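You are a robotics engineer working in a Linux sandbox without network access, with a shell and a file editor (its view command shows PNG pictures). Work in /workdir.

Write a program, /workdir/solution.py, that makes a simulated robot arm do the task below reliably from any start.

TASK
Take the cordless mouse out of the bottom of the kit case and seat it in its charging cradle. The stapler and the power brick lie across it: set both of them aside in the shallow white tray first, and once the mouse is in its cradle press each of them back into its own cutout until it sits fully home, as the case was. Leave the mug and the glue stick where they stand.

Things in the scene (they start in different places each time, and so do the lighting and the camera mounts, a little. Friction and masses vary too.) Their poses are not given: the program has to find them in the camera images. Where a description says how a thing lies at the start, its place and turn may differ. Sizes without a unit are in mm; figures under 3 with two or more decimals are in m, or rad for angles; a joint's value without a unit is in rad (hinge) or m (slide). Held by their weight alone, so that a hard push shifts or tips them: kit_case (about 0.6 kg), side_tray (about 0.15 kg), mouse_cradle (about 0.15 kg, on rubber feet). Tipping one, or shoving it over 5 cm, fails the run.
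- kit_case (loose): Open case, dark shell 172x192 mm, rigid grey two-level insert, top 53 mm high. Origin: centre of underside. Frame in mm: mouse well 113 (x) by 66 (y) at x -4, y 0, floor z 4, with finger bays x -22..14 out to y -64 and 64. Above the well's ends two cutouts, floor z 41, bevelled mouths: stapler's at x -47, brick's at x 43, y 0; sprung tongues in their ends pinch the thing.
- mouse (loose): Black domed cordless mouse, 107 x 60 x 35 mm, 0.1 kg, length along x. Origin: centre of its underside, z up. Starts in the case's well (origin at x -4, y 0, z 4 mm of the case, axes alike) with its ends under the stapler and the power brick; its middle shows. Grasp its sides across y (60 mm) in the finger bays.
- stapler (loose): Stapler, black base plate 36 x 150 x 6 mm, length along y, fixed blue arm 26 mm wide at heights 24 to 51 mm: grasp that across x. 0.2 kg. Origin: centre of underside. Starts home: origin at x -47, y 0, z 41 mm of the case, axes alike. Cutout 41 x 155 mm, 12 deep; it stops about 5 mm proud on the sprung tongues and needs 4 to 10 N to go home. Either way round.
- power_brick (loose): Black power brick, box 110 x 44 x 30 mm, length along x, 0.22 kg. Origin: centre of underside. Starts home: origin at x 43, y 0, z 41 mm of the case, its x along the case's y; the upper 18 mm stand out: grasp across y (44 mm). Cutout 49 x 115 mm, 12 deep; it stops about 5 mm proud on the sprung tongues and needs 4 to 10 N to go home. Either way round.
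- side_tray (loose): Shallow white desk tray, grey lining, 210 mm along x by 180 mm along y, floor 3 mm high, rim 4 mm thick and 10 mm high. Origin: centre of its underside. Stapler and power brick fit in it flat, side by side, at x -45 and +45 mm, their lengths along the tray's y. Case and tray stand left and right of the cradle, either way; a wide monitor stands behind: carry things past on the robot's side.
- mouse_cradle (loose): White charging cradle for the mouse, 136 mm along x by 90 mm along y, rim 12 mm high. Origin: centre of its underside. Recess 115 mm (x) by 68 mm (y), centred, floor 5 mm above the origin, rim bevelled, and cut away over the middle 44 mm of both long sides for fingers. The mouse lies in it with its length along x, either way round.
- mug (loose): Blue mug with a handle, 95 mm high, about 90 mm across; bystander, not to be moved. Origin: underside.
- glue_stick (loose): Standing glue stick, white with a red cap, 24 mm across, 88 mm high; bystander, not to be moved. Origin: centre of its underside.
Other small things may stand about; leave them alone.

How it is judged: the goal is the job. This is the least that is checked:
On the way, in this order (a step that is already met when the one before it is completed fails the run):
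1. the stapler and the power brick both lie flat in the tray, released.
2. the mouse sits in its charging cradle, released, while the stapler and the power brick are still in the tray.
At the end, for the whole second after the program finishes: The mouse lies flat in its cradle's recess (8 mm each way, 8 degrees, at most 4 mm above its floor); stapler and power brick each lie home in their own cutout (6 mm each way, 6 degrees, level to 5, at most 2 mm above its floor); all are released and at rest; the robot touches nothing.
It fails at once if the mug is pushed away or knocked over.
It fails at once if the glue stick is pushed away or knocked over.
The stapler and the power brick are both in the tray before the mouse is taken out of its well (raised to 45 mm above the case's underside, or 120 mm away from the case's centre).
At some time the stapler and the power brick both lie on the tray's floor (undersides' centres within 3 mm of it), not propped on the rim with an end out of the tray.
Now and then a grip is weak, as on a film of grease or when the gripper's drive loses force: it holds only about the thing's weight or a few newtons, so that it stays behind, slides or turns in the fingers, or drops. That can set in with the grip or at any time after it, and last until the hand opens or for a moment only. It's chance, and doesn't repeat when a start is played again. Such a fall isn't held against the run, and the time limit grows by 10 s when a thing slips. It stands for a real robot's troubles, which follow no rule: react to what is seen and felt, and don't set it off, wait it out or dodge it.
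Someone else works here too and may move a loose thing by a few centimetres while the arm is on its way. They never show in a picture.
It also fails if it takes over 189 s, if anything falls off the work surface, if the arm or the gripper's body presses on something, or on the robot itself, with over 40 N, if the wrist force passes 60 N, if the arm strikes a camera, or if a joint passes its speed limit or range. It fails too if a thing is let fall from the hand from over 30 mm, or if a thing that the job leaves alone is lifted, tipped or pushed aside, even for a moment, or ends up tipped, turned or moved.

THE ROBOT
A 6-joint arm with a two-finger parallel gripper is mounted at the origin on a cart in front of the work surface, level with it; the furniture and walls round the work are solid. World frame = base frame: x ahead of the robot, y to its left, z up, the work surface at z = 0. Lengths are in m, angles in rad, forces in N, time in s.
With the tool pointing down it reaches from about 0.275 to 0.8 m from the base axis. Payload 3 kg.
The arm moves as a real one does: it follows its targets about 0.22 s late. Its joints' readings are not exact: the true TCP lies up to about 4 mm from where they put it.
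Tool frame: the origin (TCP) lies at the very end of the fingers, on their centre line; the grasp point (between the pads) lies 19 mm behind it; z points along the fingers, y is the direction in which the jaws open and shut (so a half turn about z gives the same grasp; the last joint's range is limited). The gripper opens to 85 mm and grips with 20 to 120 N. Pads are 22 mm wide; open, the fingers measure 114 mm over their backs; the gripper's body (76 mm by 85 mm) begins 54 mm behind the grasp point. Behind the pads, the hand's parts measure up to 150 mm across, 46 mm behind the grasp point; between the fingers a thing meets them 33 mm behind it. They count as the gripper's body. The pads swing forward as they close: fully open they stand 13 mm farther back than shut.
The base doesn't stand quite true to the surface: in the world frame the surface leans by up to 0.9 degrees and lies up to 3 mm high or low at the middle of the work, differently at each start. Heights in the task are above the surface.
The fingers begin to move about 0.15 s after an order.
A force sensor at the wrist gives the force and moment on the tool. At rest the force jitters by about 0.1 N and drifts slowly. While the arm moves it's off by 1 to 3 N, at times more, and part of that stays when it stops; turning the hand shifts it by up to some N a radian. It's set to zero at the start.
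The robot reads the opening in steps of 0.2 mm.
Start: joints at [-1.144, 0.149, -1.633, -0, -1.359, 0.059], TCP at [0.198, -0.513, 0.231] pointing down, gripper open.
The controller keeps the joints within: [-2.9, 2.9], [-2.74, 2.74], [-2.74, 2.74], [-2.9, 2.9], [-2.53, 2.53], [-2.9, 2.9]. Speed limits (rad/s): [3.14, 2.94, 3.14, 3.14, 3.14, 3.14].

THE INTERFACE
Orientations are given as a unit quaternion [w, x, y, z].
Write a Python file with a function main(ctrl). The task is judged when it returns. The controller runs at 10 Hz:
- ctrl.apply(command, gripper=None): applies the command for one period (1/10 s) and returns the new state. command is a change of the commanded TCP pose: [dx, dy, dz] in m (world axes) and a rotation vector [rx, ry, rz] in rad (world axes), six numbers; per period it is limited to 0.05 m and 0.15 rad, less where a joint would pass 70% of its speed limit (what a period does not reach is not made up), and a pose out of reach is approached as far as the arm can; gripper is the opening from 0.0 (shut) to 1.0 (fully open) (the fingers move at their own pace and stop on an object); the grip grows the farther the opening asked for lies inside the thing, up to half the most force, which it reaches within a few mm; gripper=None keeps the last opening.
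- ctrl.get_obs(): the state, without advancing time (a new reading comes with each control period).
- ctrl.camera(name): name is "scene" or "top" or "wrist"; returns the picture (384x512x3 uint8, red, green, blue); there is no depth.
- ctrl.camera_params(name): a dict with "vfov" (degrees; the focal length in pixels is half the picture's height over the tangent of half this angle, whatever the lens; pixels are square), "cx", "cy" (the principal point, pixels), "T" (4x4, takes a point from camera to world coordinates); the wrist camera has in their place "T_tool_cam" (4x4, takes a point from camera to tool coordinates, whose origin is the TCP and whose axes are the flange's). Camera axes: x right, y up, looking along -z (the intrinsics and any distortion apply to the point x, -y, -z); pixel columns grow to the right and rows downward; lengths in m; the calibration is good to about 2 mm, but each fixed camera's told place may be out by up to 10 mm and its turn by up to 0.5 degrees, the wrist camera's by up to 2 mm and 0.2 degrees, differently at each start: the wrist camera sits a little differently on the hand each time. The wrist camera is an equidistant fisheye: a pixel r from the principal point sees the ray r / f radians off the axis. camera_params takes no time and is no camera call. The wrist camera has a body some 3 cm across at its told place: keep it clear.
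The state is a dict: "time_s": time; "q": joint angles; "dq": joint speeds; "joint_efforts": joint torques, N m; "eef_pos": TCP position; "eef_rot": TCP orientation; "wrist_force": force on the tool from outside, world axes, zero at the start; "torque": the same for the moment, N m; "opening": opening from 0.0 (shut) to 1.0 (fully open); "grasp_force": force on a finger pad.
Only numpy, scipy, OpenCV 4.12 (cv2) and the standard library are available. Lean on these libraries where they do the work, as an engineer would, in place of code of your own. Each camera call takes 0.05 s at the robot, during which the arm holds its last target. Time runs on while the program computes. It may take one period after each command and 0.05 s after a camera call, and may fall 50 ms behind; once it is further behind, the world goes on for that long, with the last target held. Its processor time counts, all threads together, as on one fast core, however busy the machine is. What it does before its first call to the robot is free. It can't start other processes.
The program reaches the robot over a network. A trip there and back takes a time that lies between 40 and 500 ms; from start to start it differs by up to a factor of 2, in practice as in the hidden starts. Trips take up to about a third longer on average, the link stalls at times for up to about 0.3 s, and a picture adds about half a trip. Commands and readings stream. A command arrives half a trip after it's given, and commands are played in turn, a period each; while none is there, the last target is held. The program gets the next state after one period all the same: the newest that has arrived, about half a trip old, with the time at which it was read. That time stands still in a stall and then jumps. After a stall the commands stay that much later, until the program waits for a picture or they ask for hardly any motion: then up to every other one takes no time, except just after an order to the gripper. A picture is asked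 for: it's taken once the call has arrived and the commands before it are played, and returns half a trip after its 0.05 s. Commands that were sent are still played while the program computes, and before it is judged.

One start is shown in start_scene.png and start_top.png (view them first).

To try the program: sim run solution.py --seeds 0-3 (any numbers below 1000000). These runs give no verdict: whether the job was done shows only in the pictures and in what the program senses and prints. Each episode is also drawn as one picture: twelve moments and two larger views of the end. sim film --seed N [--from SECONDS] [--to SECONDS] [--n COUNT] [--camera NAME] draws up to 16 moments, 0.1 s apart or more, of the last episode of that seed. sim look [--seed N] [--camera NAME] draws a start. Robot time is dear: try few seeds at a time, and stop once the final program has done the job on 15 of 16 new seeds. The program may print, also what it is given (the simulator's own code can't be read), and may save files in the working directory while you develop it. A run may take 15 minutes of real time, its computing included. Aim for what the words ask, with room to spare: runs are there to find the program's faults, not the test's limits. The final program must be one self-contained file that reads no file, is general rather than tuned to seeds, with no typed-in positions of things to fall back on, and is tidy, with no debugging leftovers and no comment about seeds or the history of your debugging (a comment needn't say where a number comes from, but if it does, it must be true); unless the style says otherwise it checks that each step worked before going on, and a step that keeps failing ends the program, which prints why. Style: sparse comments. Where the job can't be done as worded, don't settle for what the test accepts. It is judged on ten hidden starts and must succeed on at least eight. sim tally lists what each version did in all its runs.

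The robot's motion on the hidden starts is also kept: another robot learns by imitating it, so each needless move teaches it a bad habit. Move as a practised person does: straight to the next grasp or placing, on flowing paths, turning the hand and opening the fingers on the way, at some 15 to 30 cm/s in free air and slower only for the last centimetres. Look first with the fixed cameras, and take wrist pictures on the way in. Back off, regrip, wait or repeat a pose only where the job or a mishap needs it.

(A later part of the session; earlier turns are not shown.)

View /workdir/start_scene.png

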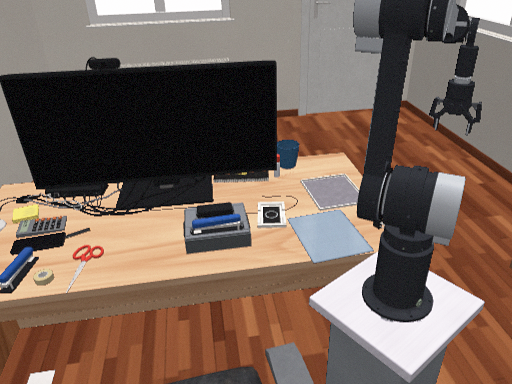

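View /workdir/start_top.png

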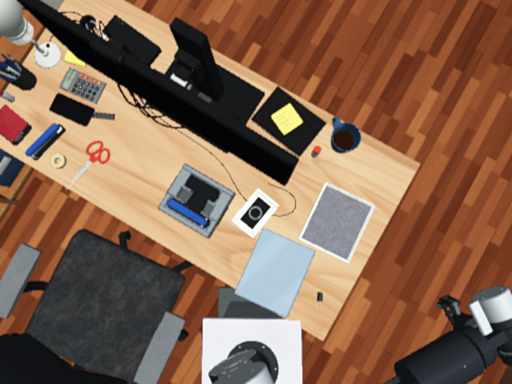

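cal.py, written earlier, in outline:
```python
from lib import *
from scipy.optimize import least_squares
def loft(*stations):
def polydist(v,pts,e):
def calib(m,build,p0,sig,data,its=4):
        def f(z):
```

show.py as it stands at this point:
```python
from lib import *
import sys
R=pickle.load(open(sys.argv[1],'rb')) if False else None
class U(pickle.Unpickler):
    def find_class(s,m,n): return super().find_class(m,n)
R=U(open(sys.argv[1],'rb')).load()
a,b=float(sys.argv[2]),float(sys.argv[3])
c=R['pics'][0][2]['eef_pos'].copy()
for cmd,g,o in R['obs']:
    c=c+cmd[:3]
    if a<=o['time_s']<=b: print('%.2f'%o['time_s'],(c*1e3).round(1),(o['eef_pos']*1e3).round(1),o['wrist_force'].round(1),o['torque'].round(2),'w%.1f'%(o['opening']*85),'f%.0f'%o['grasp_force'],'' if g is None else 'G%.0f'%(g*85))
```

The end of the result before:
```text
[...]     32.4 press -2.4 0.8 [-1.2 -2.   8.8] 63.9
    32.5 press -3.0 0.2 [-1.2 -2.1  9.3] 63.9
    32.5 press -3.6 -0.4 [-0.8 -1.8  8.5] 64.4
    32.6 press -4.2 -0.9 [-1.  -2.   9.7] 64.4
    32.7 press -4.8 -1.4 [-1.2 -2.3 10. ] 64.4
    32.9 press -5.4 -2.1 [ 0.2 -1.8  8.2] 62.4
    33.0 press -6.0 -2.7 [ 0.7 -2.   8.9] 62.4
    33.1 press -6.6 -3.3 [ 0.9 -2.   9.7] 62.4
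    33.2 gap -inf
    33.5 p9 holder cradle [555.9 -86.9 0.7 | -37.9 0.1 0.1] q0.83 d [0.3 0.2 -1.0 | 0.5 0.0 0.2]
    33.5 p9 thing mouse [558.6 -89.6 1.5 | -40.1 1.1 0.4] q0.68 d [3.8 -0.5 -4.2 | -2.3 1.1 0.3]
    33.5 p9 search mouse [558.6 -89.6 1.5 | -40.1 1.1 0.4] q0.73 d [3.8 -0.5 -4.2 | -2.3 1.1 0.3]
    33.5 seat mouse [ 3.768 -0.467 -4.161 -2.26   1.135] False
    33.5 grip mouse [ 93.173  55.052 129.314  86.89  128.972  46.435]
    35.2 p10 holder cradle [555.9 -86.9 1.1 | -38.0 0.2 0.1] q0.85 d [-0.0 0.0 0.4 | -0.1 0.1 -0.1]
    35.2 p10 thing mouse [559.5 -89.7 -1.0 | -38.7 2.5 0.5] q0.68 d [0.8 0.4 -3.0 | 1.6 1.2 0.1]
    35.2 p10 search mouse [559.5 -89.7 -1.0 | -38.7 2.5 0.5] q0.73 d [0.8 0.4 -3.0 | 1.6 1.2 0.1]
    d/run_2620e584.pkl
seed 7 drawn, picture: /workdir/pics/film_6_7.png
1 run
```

```bash
cd /workdir; cat > cal2.py <<'E'
from cal import *
data=[];tight=(.7,.7,.3,.1,.1,.5)
def get(f,k,name):
    R=pickle.load(open(f,'rb'));v=wview(R['P'],*R['pics'][k][1:3])
    return v,[a for t,i,a in R['notes'] if i==k and a[0]==name][0]
v,a=get('d/run_d5f21539.pkl',14,'holder');data.append((v,a[2]@IN_CASE[MOUSE],tight))
v,a=get('d/run_2620e584.pkl',7,'holder');data.append((v,a[2]@IN_CASE[MOUSE],(3,3,.3,.1,.1,2)))
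v,a=get('d/run_2620e584.pkl',8,'held');data.append((v,a[4],(3,.5,1,.2,2,2)))
for k in(9,10):
    v,a=get('d/run_2620e584.pkl',k,'holder');data.append((v,a[2]@IN_CRADLE@frame((.003,0,0)),(3,3,.3,.2,.3,2)))
def build(p):return [('dark',stack(*[(p[i*4],p[i*4+1],z,min(p[i*4+2],p[i*4+1]/2),p[i*4+3]) for i,z in enumerate((1,10,22,33))]))]
out=calib(MOUSE,build,[100,54,24,0,106,59,27,0,92,50,24,0,45,26,13,-5],np.array([3,3,3,2,1,1,3,1,6,4,3,4,6,4,3,6]),data,5)
cv2.imwrite('m.png',grid([draw(v,[(MOUSE,T)])[100:700,150:750] for v,T in out],3))
E
OMP_NUM_THREADS=1 python3 cal2.py; f=d/run_2620e584.pkl; python3 show.py $f 5.1 6.7; echo; python3 show.py $f 14.8 16.4; echo; python3 show.py $f 27.2 29
```

View /workdir/m.png

```text
[103.4, 54.3, 21.6, -0.1, 106.5, 58.4, 29.1, 0.1, 90.3, 51.3, 24.5, -2.9, 45.0, 26.0, 13.0, -5.0] 0.5301380736254437
[103.5, 53.6, 19.9, -0.6, 106.2, 58.4, 29.0, -0.5, 89.9, 51.8, 24.9, -3.3, 45.0, 26.0, 13.0, -5.0] 0.5005387178243854
[103.2, 53.2, 19.3, -0.6, 106.1, 58.5, 29.6, -0.6, 89.8, 52.0, 24.9, -3.4, 45.0, 26.0, 13.0, -5.0] 0.4514780615549926
[103.4, 53.2, 19.2, -0.6, 105.9, 58.4, 29.2, -0.7, 89.8, 52.0, 25.0, -3.3, 45.0, 26.0, 13.0, -5.0] 0.3793141819425898
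[103.3, 53.3, 19.5, -0.6, 105.8, 58.3, 29.3, -0.7, 90.3, 52.1, 25.3, -3.3, 45.0, 26.0, 13.0, -5.0] 0.41807467726130154
[[-0.4 -0.1 -0.   0.   0.   0.4]
 [ 2.8 -0.5  0.1 -0.   0.   0.4]
 [ 1.   0.1  0.2 -0.   0.7  1.3]
 [-1.8  0.4 -0.   0.  -0.  -2.2]
 [-2.1  1.  -0.2  0.   0.1 -0.3]]
5.16 [541.7 186.3  62.2] [542.1 185.8  64.4] [-0.1 -0.4 -0.2] [-0.01  0.01  0.  ] w45.0 f0 
5.25 [541.7 186.3  62.2] [542.1 186.   63.7] [ 0.1 -0.5  0.1] [-0.01  0.01 -0.  ] w35.6 f0 
5.35 [541.7 186.3  62.2] [541.9 186.2  63.4] [-1.3  0.7  1.4] [0.24 0.22 0.02] w24.2 f1 
5.45 [541.7 186.3  64.2] [541.8 186.3  63.3] [-0.6  0.9  1.1] [0.19 0.1  0.01] w24.0 f1 
5.55 [541.7 186.3  66.2] [541.7 186.2  63.1] [-0.5  0.7  0.8] [0.16 0.1  0.01] w24.0 f0 G17
5.65 [541.7 186.3  68.7] [541.7 186.2  63.1] [-0.7  0.6  0.9] [0.15 0.1  0.  ] w24.0 f0 
5.74 [541.7 186.3  72.1] [541.8 186.3  63.3] [-4.8  2.4 17.1] [ 0.45  0.78 -0.03] w22.4 f59 
5.85 [541.7 186.3  76.1] [541.7 186.2  63.3] [ 0.2  3.7 13.4] [ 0.66 -0.13 -0.01] w22.4 f58 
5.95 [541.7 186.3  85.6] [540.6 185.8  63.7] [ 0.5  0.5 -5.7] [ 0.16 -0.27  0.08] w22.4 f59 
6.05 [541.7 186.3  97.5] [538.2 184.8  66.6] [ 0.8  0.3 -5.1] [ 0.05 -0.18  0.03] w22.4 f59 
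6.15 [541.6 186.2 109.2] [537.8 184.6  74.7] [-0.3 -0.1 -2.8] [-0.02  0.02 -0.02] w22.4 f59 
6.26 [540.4 183.3 117.9] [540.  185.5  88.2] [-0.2  0.5 -1.2] [-0.01 -0.02 -0.01] w22.4 f59 
6.36 [536.7 174.2 122.8] [541.1 186.  100.6] [-0.3  0.5 -1. ] [ 0.   -0.02 -0.  ] w22.4 f59 
6.45 [528.8 154.5 122.9] [540.4 185.7 110. ] [ 0.7  0.3 -1.3] [-0.   -0.05 -0.  ] w22.4 f59 
6.55 [519.1 129.4 122.9] [540.1 182.9 119.7] [ 0.2  1.3 -1.1] [ 0.1  -0.04  0.  ] w22.4 f59 
6.65 [510.2 103.5 122.9] [536.5 169.9 124.5] [ 1.3  0.5 -0.3] [ 0.06 -0.04  0.  ] w22.4 f59 

14.84 [609.2 130.4  55.9] [609.6 130.6  60. ] [ 0.5 -0.4 -0.2] [-0.1   0.06  0.01] w64.0 f0 G43
14.94 [609.2 130.4  55.9] [609.4 130.6  57.9] [ 0.1 -0.5  0.5] [-0.08  0.04  0.01] w64.0 f0 
15.04 [609.2 130.4  55.9] [609.5 130.6  57.2] [-0.  -0.4 -0. ] [-0.07  0.06  0.01] w53.3 f0 
15.14 [609.2 130.4  55.9] [609.6 130.6  57.1] [-2.1 -3.4 10.1] [-0.53  0.29 -0.04] w43.4 f18 
15.22 [609.2 130.4  57.9] [609.6 130.6  57.1] [-2.  -2.5  9.8] [-0.29  0.3  -0.  ] w43.4 f19 
15.34 [609.2 130.4  59.9] [609.6 130.5  57.1] [-2.1 -2.6  9.8] [-0.31  0.3  -0.03] w43.4 f19 G36
15.44 [609.2 130.4  62.4] [609.6 130.6  57.1] [-2.1 -2.6  9.8] [-0.32  0.3  -0.01] w43.4 f19 
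15.54 [609.2 130.4  65.9] [609.7 130.6  57.3] [-3.9 -2.7 24.3] [-0.05  0.41  0.06] w42.5 f60 
15.64 [609.2 130.4  70. ] [609.7 130.6  57.3] [-0.7 -1.9 22.5] [ 0.08 -0.16  0.03] w42.5 f60 
15.74 [609.2 130.4  79.8] [608.9 130.5  57.5] [ 2.4 -0.6 -4.2] [-0.15 -0.25 -0.08] w42.3 f61 
15.84 [608.2 129.3  90.3] [605.8 130.   59.3] [ 0.3  0.4 -7.4] [-0.15  0.08 -0.04] w42.3 f62 
15.94 [603.9 124.6  96.7] [604.2 129.9  66.1] [-1.3  0.3 -3.5] [-0.05  0.08 -0.  ] w42.3 f62 
16.04 [592.1 111.8  98.2] [605.8 130.5  78.2] [-0.1 -0.  -0.9] [-0.13  0.04 -0.01] w42.3 f62 
16.15 [574.8  92.9  98.2] [606.1 130.2  91. ] [ 0.5  1.3 -1.5] [-0.03  0.05 -0.01] w42.3 f62 
16.25 [556.4  72.1  98.2] [602.2 122.6  99. ] [ 1.1  1.1 -2.9] [-0.   -0.03 -0.01] w42.3 f62 
16.35 [538.4  50.9  98.2] [588.8 107.1 100.2] [-0.4 -0.5 -5.1] [-0.09  0.06 -0.  ] w42.3 f62 

27.27 [570.3 155.3  10.9] [570.1 155.1  12.7] [-0.3 -0.6 -0.3] [0.05 0.09 0.01] w78.0 f0 
27.38 [570.3 155.3  10.9] [570.3 155.1  12.1] [-0.3 -0.4 -0.2] [ 0.06  0.07 -0.  ] w68.8 f0 
27.48 [570.3 155.3  10.9] [570.5 155.2  11.9] [-1.6 -0.6  3.9] [-0.03  0.26 -0.03] w57.3 f4 
27.57 [570.3 155.3  12.9] [570.5 155.2  12. ] [-1.4  0.   4.7] [ 0.06  0.2  -0.01] w57.0 f5 
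27.68 [570.3 155.3  14.9] [570.5 155.2  12. ] [-1.4  0.1  4.9] [ 0.06  0.19 -0.01] w57.0 f5 G50
27.77 [570.3 155.3  17.3] [570.5 155.2  12. ] [-1.4  0.1  4.8] [ 0.06  0.19 -0.01] w57.0 f5 
27.86 [570.3 155.3  20.7] [570.9 155.3  12.5] [-6.9  1.8 40.4] [-0.29  0.58 -0.11] w54.3 f56 
27.98 [570.3 155.3  24.5] [570.8 155.2  12.8] [ 0.5  1.7 11.6] [ 0.23 -0.26  0.06] w54.0 f61 
28.07 [570.3 155.3  33.3] [569.7 154.5  13.2] [-0.6 -0.4 -1. ] [0.07 0.11 0.01] w53.8 f62 
28.18 [570.3 155.3  44.9] [568.5 153.6  16.2] [-0.5  0.1 -1.2] [0.13 0.05 0.01] w53.8 f63 
28.27 [570.3 155.3  56.4] [568.4 153.2  21.3] [ 0.9  1.9 -0.9] [ 0.23 -0.12  0.03] w53.8 f63 
28.38 [570.3 155.3  68. ] [567.4 153.   31.4] [-0.3  0.2 -1.2] [ 0.13  0.08 -0.  ] w53.8 f63 
28.48 [570.1 154.8  79.1] [568.5 153.7  43.4] [-1.  -0.3 -0.6] [ 0.09  0.1  -0.01] w53.8 f63 
28.57 [568.8 151.2  86.5] [569.8 154.3  54.8] [-0.9  0.5 -0.6] [0.08 0.09 0.  ] w53.8 f63 
28.68 [565.2 140.6  90.1] [570.2 154.6  66.6] [-1.3  0.2 -2.4] [0.09 0.08 0.  ] w53.8 f63 
28.77 [558.7 120.9  90.1] [569.8 154.   76.7] [-0.6 -0.5 -1.8] [0.08 0.15 0.01] w53.8 f63 
28.88 [551.6  96.9  90.1] [570.4 154.   86.7] [-0.3  1.6 -0.1] [0.2  0.04 0.04] w53.8 f63 
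28.98 [544.4  72.8  90.1] [564.6 142.7  90.5] [-1.8 -1.7 -0.4] [0.12 0.13 0.  ] w53.8 f63
```

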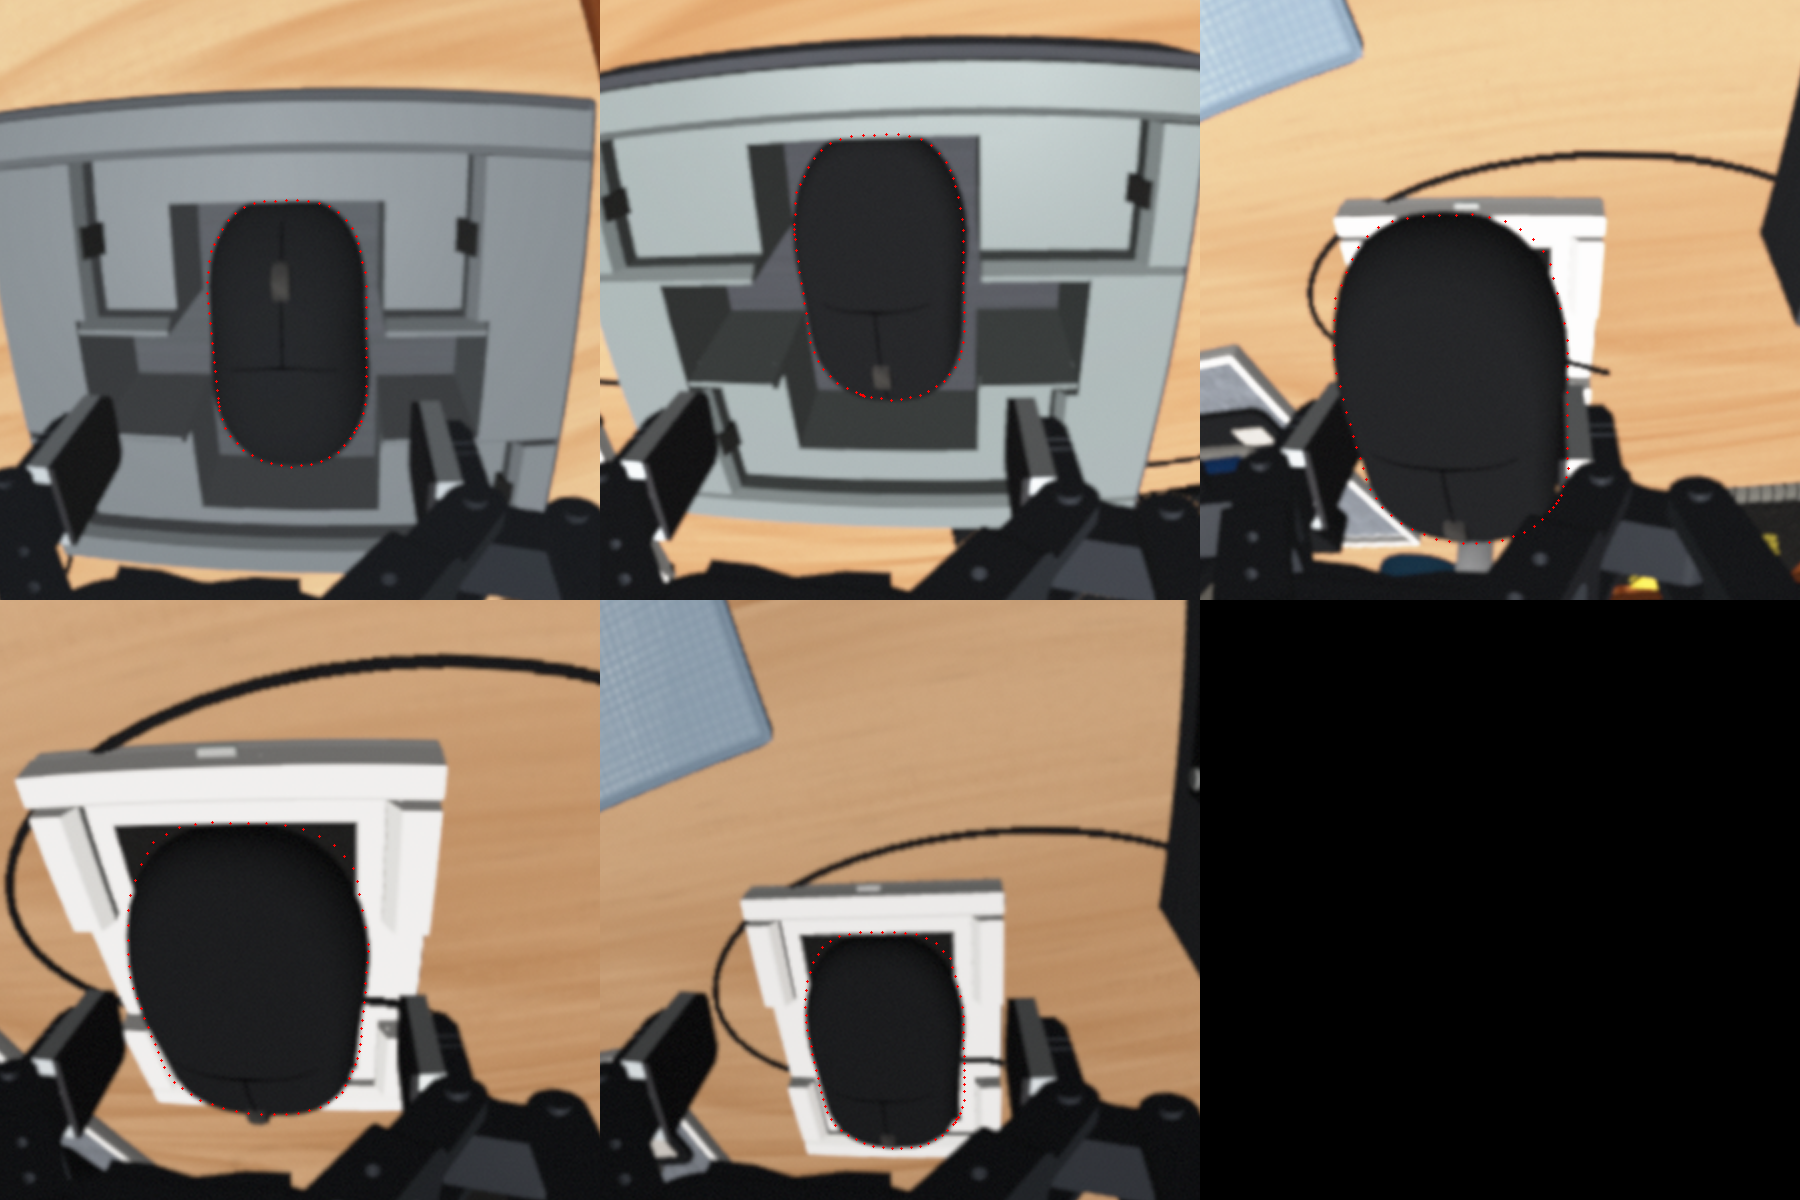

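```bash
cd /workdir; cat > cal2.py <<'E'
from cal import *
data=[];tight=(.7,.7,.3,.1,.1,.5)
def get(f,k,name):
    R=pickle.load(open(f,'rb'));v=wview(R['P'],*R['pics'][k][1:3])
    for t,i,a in R['notes']:
        if i==k and a[0]=='holder' and a[1]=='cradle':v.free=v.without([transform(a[2],CRADLE.parts[1][1])],margin=2)
        if i==k and a[0]=='holder' and a[1]=='kit case':v.free=v.without([transform(a[2],box((52,80) if a[2][:3,0]@(v.eye-a[2][:3,3])>0 else (-80,-60),(-50,50),(41,)))],margin=2)
    return v,[a for t,i,a in R['notes'] if i==k and a[0]==name][0]
v,a=get('d/run_d5f21539.pkl',14,'holder');data.append((v,a[2]@IN_CASE[MOUSE],tight))
v,a=get('d/run_2620e584.pkl',7,'holder');data.append((v,a[2]@IN_CASE[MOUSE],(2,2,.3,.1,.1,1)))
v,a=get('d/run_2620e584.pkl',8,'held');data.append((v,a[4],(3,.5,1,.2,2,1)))
for k in(9,10):
    v,a=get('d/run_2620e584.pkl',k,'holder');data.append((v,a[2]@IN_CRADLE@frame((.003,0,0)),(3,3,.3,.2,.3,2)))
X=(-53.5,-49,-38,-18,10,36,48,53.5)
def build(p):return [('dark',loft(*[(x,p[i],p[8+i],p[16+i]) for i,x in enumerate(X)]))]
out=calib(MOUSE,build,[12,34,52,60,58,50,36,14]+[4,2,0,0,0,0,1,3]+[10,18,28,35,32,23,16,9],np.array([4]*8+[1.5]*8+[2,2,2,1,2,2,2,2]),data,5)
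cv2.imwrite('m.png',grid([draw(v,[(MOUSE,T)])[100:700,150:750] for v,T in out],3))
E
OMP_NUM_THREADS=1 python3 cal2.py
```

View /workdir/m.png

```text
[13.8, 33.9, 50.6, 57.3, 56.1, 51.4, 34.6, 14.0, 5.6, 2.5, 0.1, -1.6, -0.4, -0.5, 1.2, 3.0, 9.9, 20.7, 23.6, 32.6, 27.8, 22.8, 18.7, 9.0] 0.4465793324099085
[14.0, 34.0, 50.6, 57.2, 56.4, 51.9, 35.0, 14.1, 5.7, 3.0, -0.6, -2.2, -0.7, -0.5, 0.7, 2.9, 10.0, 20.3, 23.9, 32.0, 25.2, 22.6, 19.7, 9.1] 0.45584823312718015
[14.0, 34.1, 50.6, 57.1, 56.3, 51.9, 35.0, 14.1, 5.7, 2.9, -0.4, -2.2, -0.8, -0.5, 0.8, 3.0, 9.9, 20.3, 23.9, 31.8, 25.2, 22.6, 19.9, 9.1] 0.4512100534666185
[12.9, 33.4, 50.6, 57.1, 56.2, 51.9, 35.7, 13.8, 5.5, 2.6, -0.4, -1.7, -1.0, -0.7, 0.7, 3.2, 10.0, 20.2, 24.0, 32.3, 25.9, 22.6, 19.8, 8.6] 0.41147747249557354
[13.4, 33.9, 50.7, 57.2, 56.4, 52.0, 35.4, 13.8, 5.7, 2.4, -0.1, -1.7, -0.8, -0.3, 1.2, 3.1, 10.0, 20.2, 23.7, 31.6, 25.3, 22.0, 19.6, 8.7] 0.41676205739174615
[[ 0.7 -0.8  0.   0.  -0.   0.4]
 [-1.2  0.6  0.   0.   0.  -0.3]
 [-1.1  0.1 -0.1 -0.   2.1 -1.1]
 [-3.5  0.8 -0.3  0.  -0.2 -3.3]
 [-6.2  1.8 -0.1 -0.  -0.  -1.5]]
```

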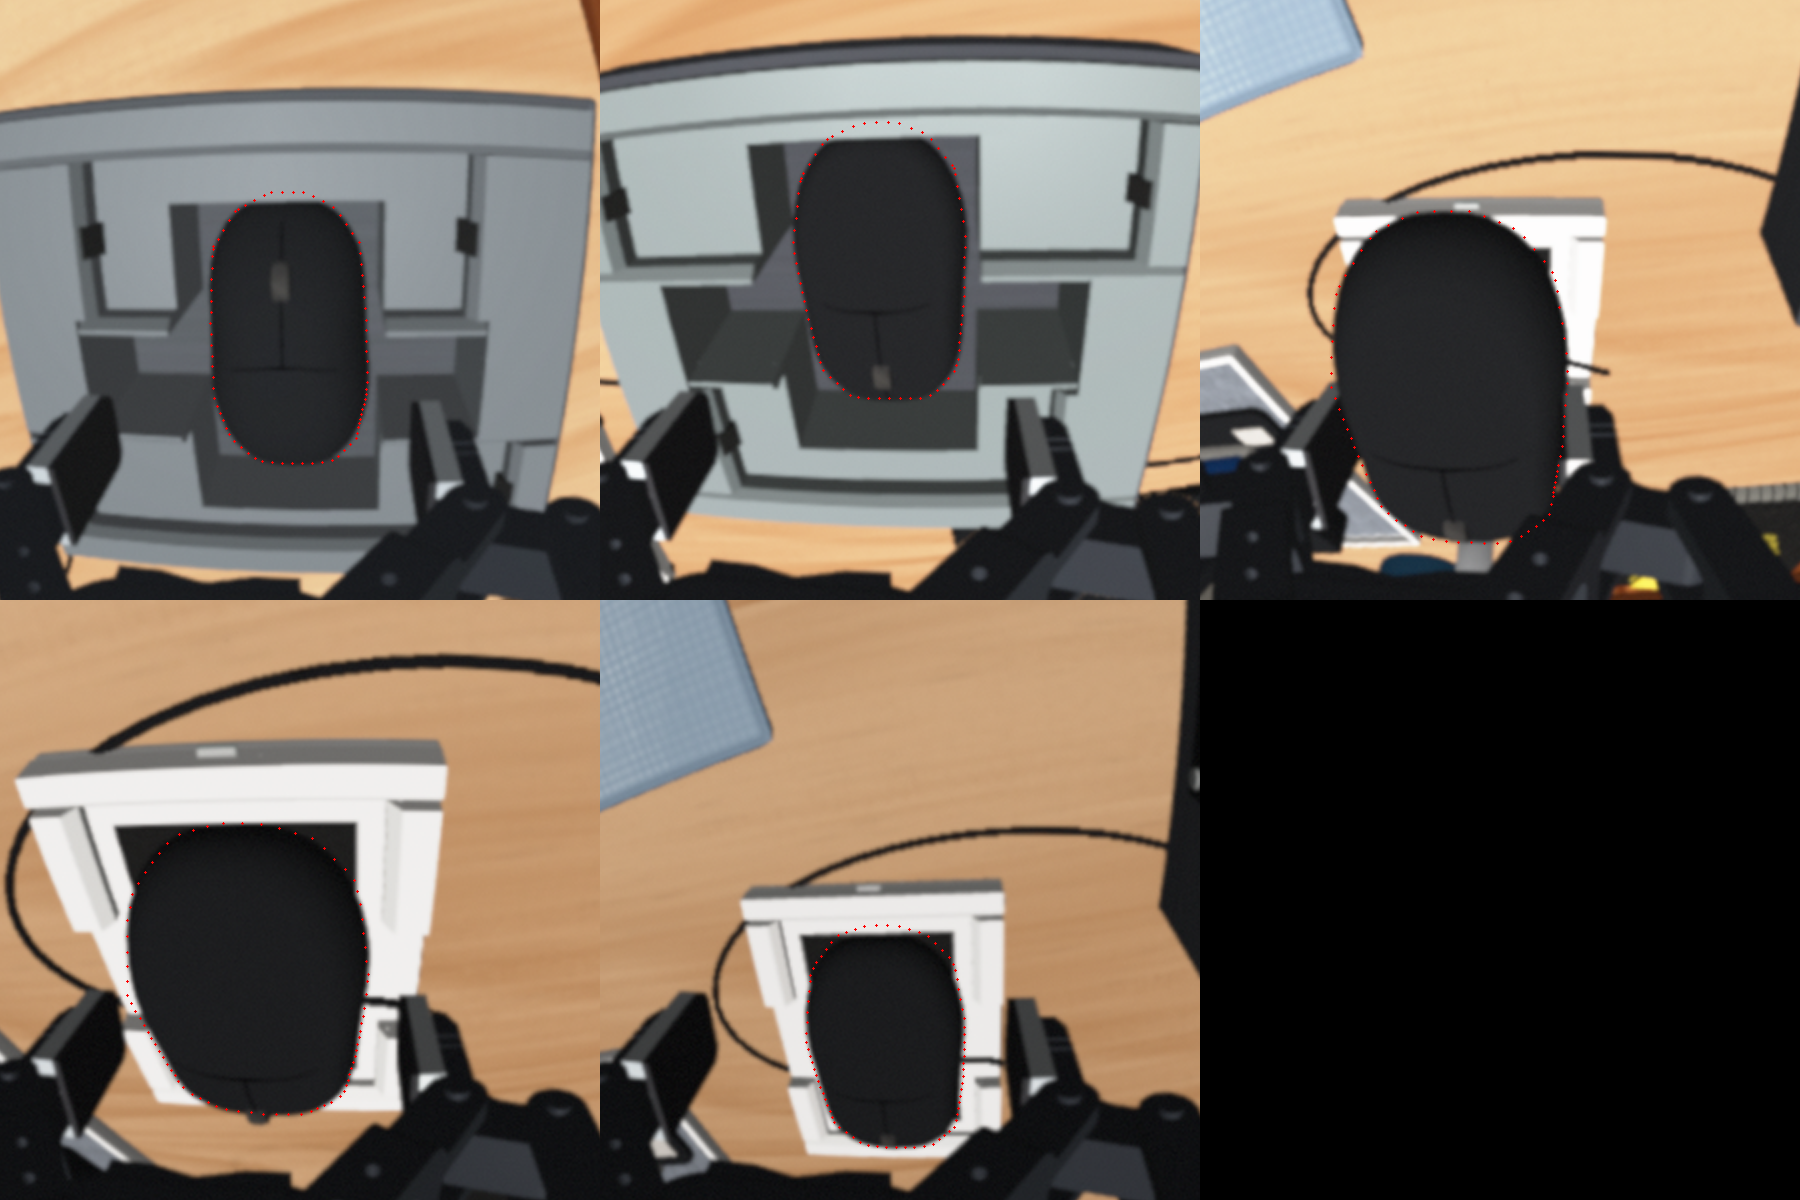

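```bash
cd /workdir; python3 - <<'E'
s=open('cal2.py').read()
a=s.index("X=(-53.5");b=s.index("cv2.imwrite")
s=s[:a]+'''def dome(length,width,belt,height,square,steep,taper,slope,foot):
    a=np.linspace(0,2*np.pi,40,endpoint=False);x,y=(np.sign(f)*abs(f)**square for f in(np.cos(a),np.sin(a)))
    rings=[(foot,0*x)]+[(np.cos(e)**steep,belt+(height-belt)*np.sin(e)*(1-slope*x*np.cos(e)**steep)) for e in np.arange(0,80,15)*DEG]
    return np.vstack([np.c_[length/2*k*x,width/2*k*y*(1-taper*k*x),z] for k,z in rings])*MM
def build(p):return [('dark',dome(*p[:4],*(p[4:]/30)))]
out=calib(MOUSE,build,[107,58,7,34,22,24,2,6,28.5],np.array([.5,2,3,.7,4,8,3,8,2]),data,6)
'''+s[b:]
open('cal2.py','w').write(s)
E
OMP_NUM_THREADS=1 python3 cal2.py
```

View /workdir/m.png

```text
[106.6, 59.7, 6.6, 34.1, 20.8, 24.2, 1.0, 7.6, 29.5] 0.3469089619245516
[106.8, 59.7, 6.6, 34.0, 20.7, 24.6, 1.0, 7.9, 29.5] 0.325908314799671
[106.7, 59.5, 7.0, 34.0, 20.5, 25.4, 1.1, 8.4, 29.3] 0.31287272631886986
[106.6, 59.4, 7.2, 34.0, 20.5, 25.0, 1.1, 8.4, 29.3] 0.2979324302170156
[106.7, 59.5, 6.8, 33.8, 20.5, 24.7, 1.1, 7.8, 29.3] 0.3030078149239063
[106.7, 59.4, 7.3, 34.1, 20.7, 25.0, 1.1, 8.5, 29.4] 0.3068755757001243
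[[ 0.7 -0.1 -0.1  0.  -0.   0.2]
 [ 1.9 -0.2  0.1 -0.  -0.   0.1]
 [ 1.2 -0.7  0.   0.   0.5 -0.6]
 [-0.3  0.3  0.2  0.  -0.  -1.9]
 [-1.9  0.8 -0.2 -0.   0.1 -0.6]]
```

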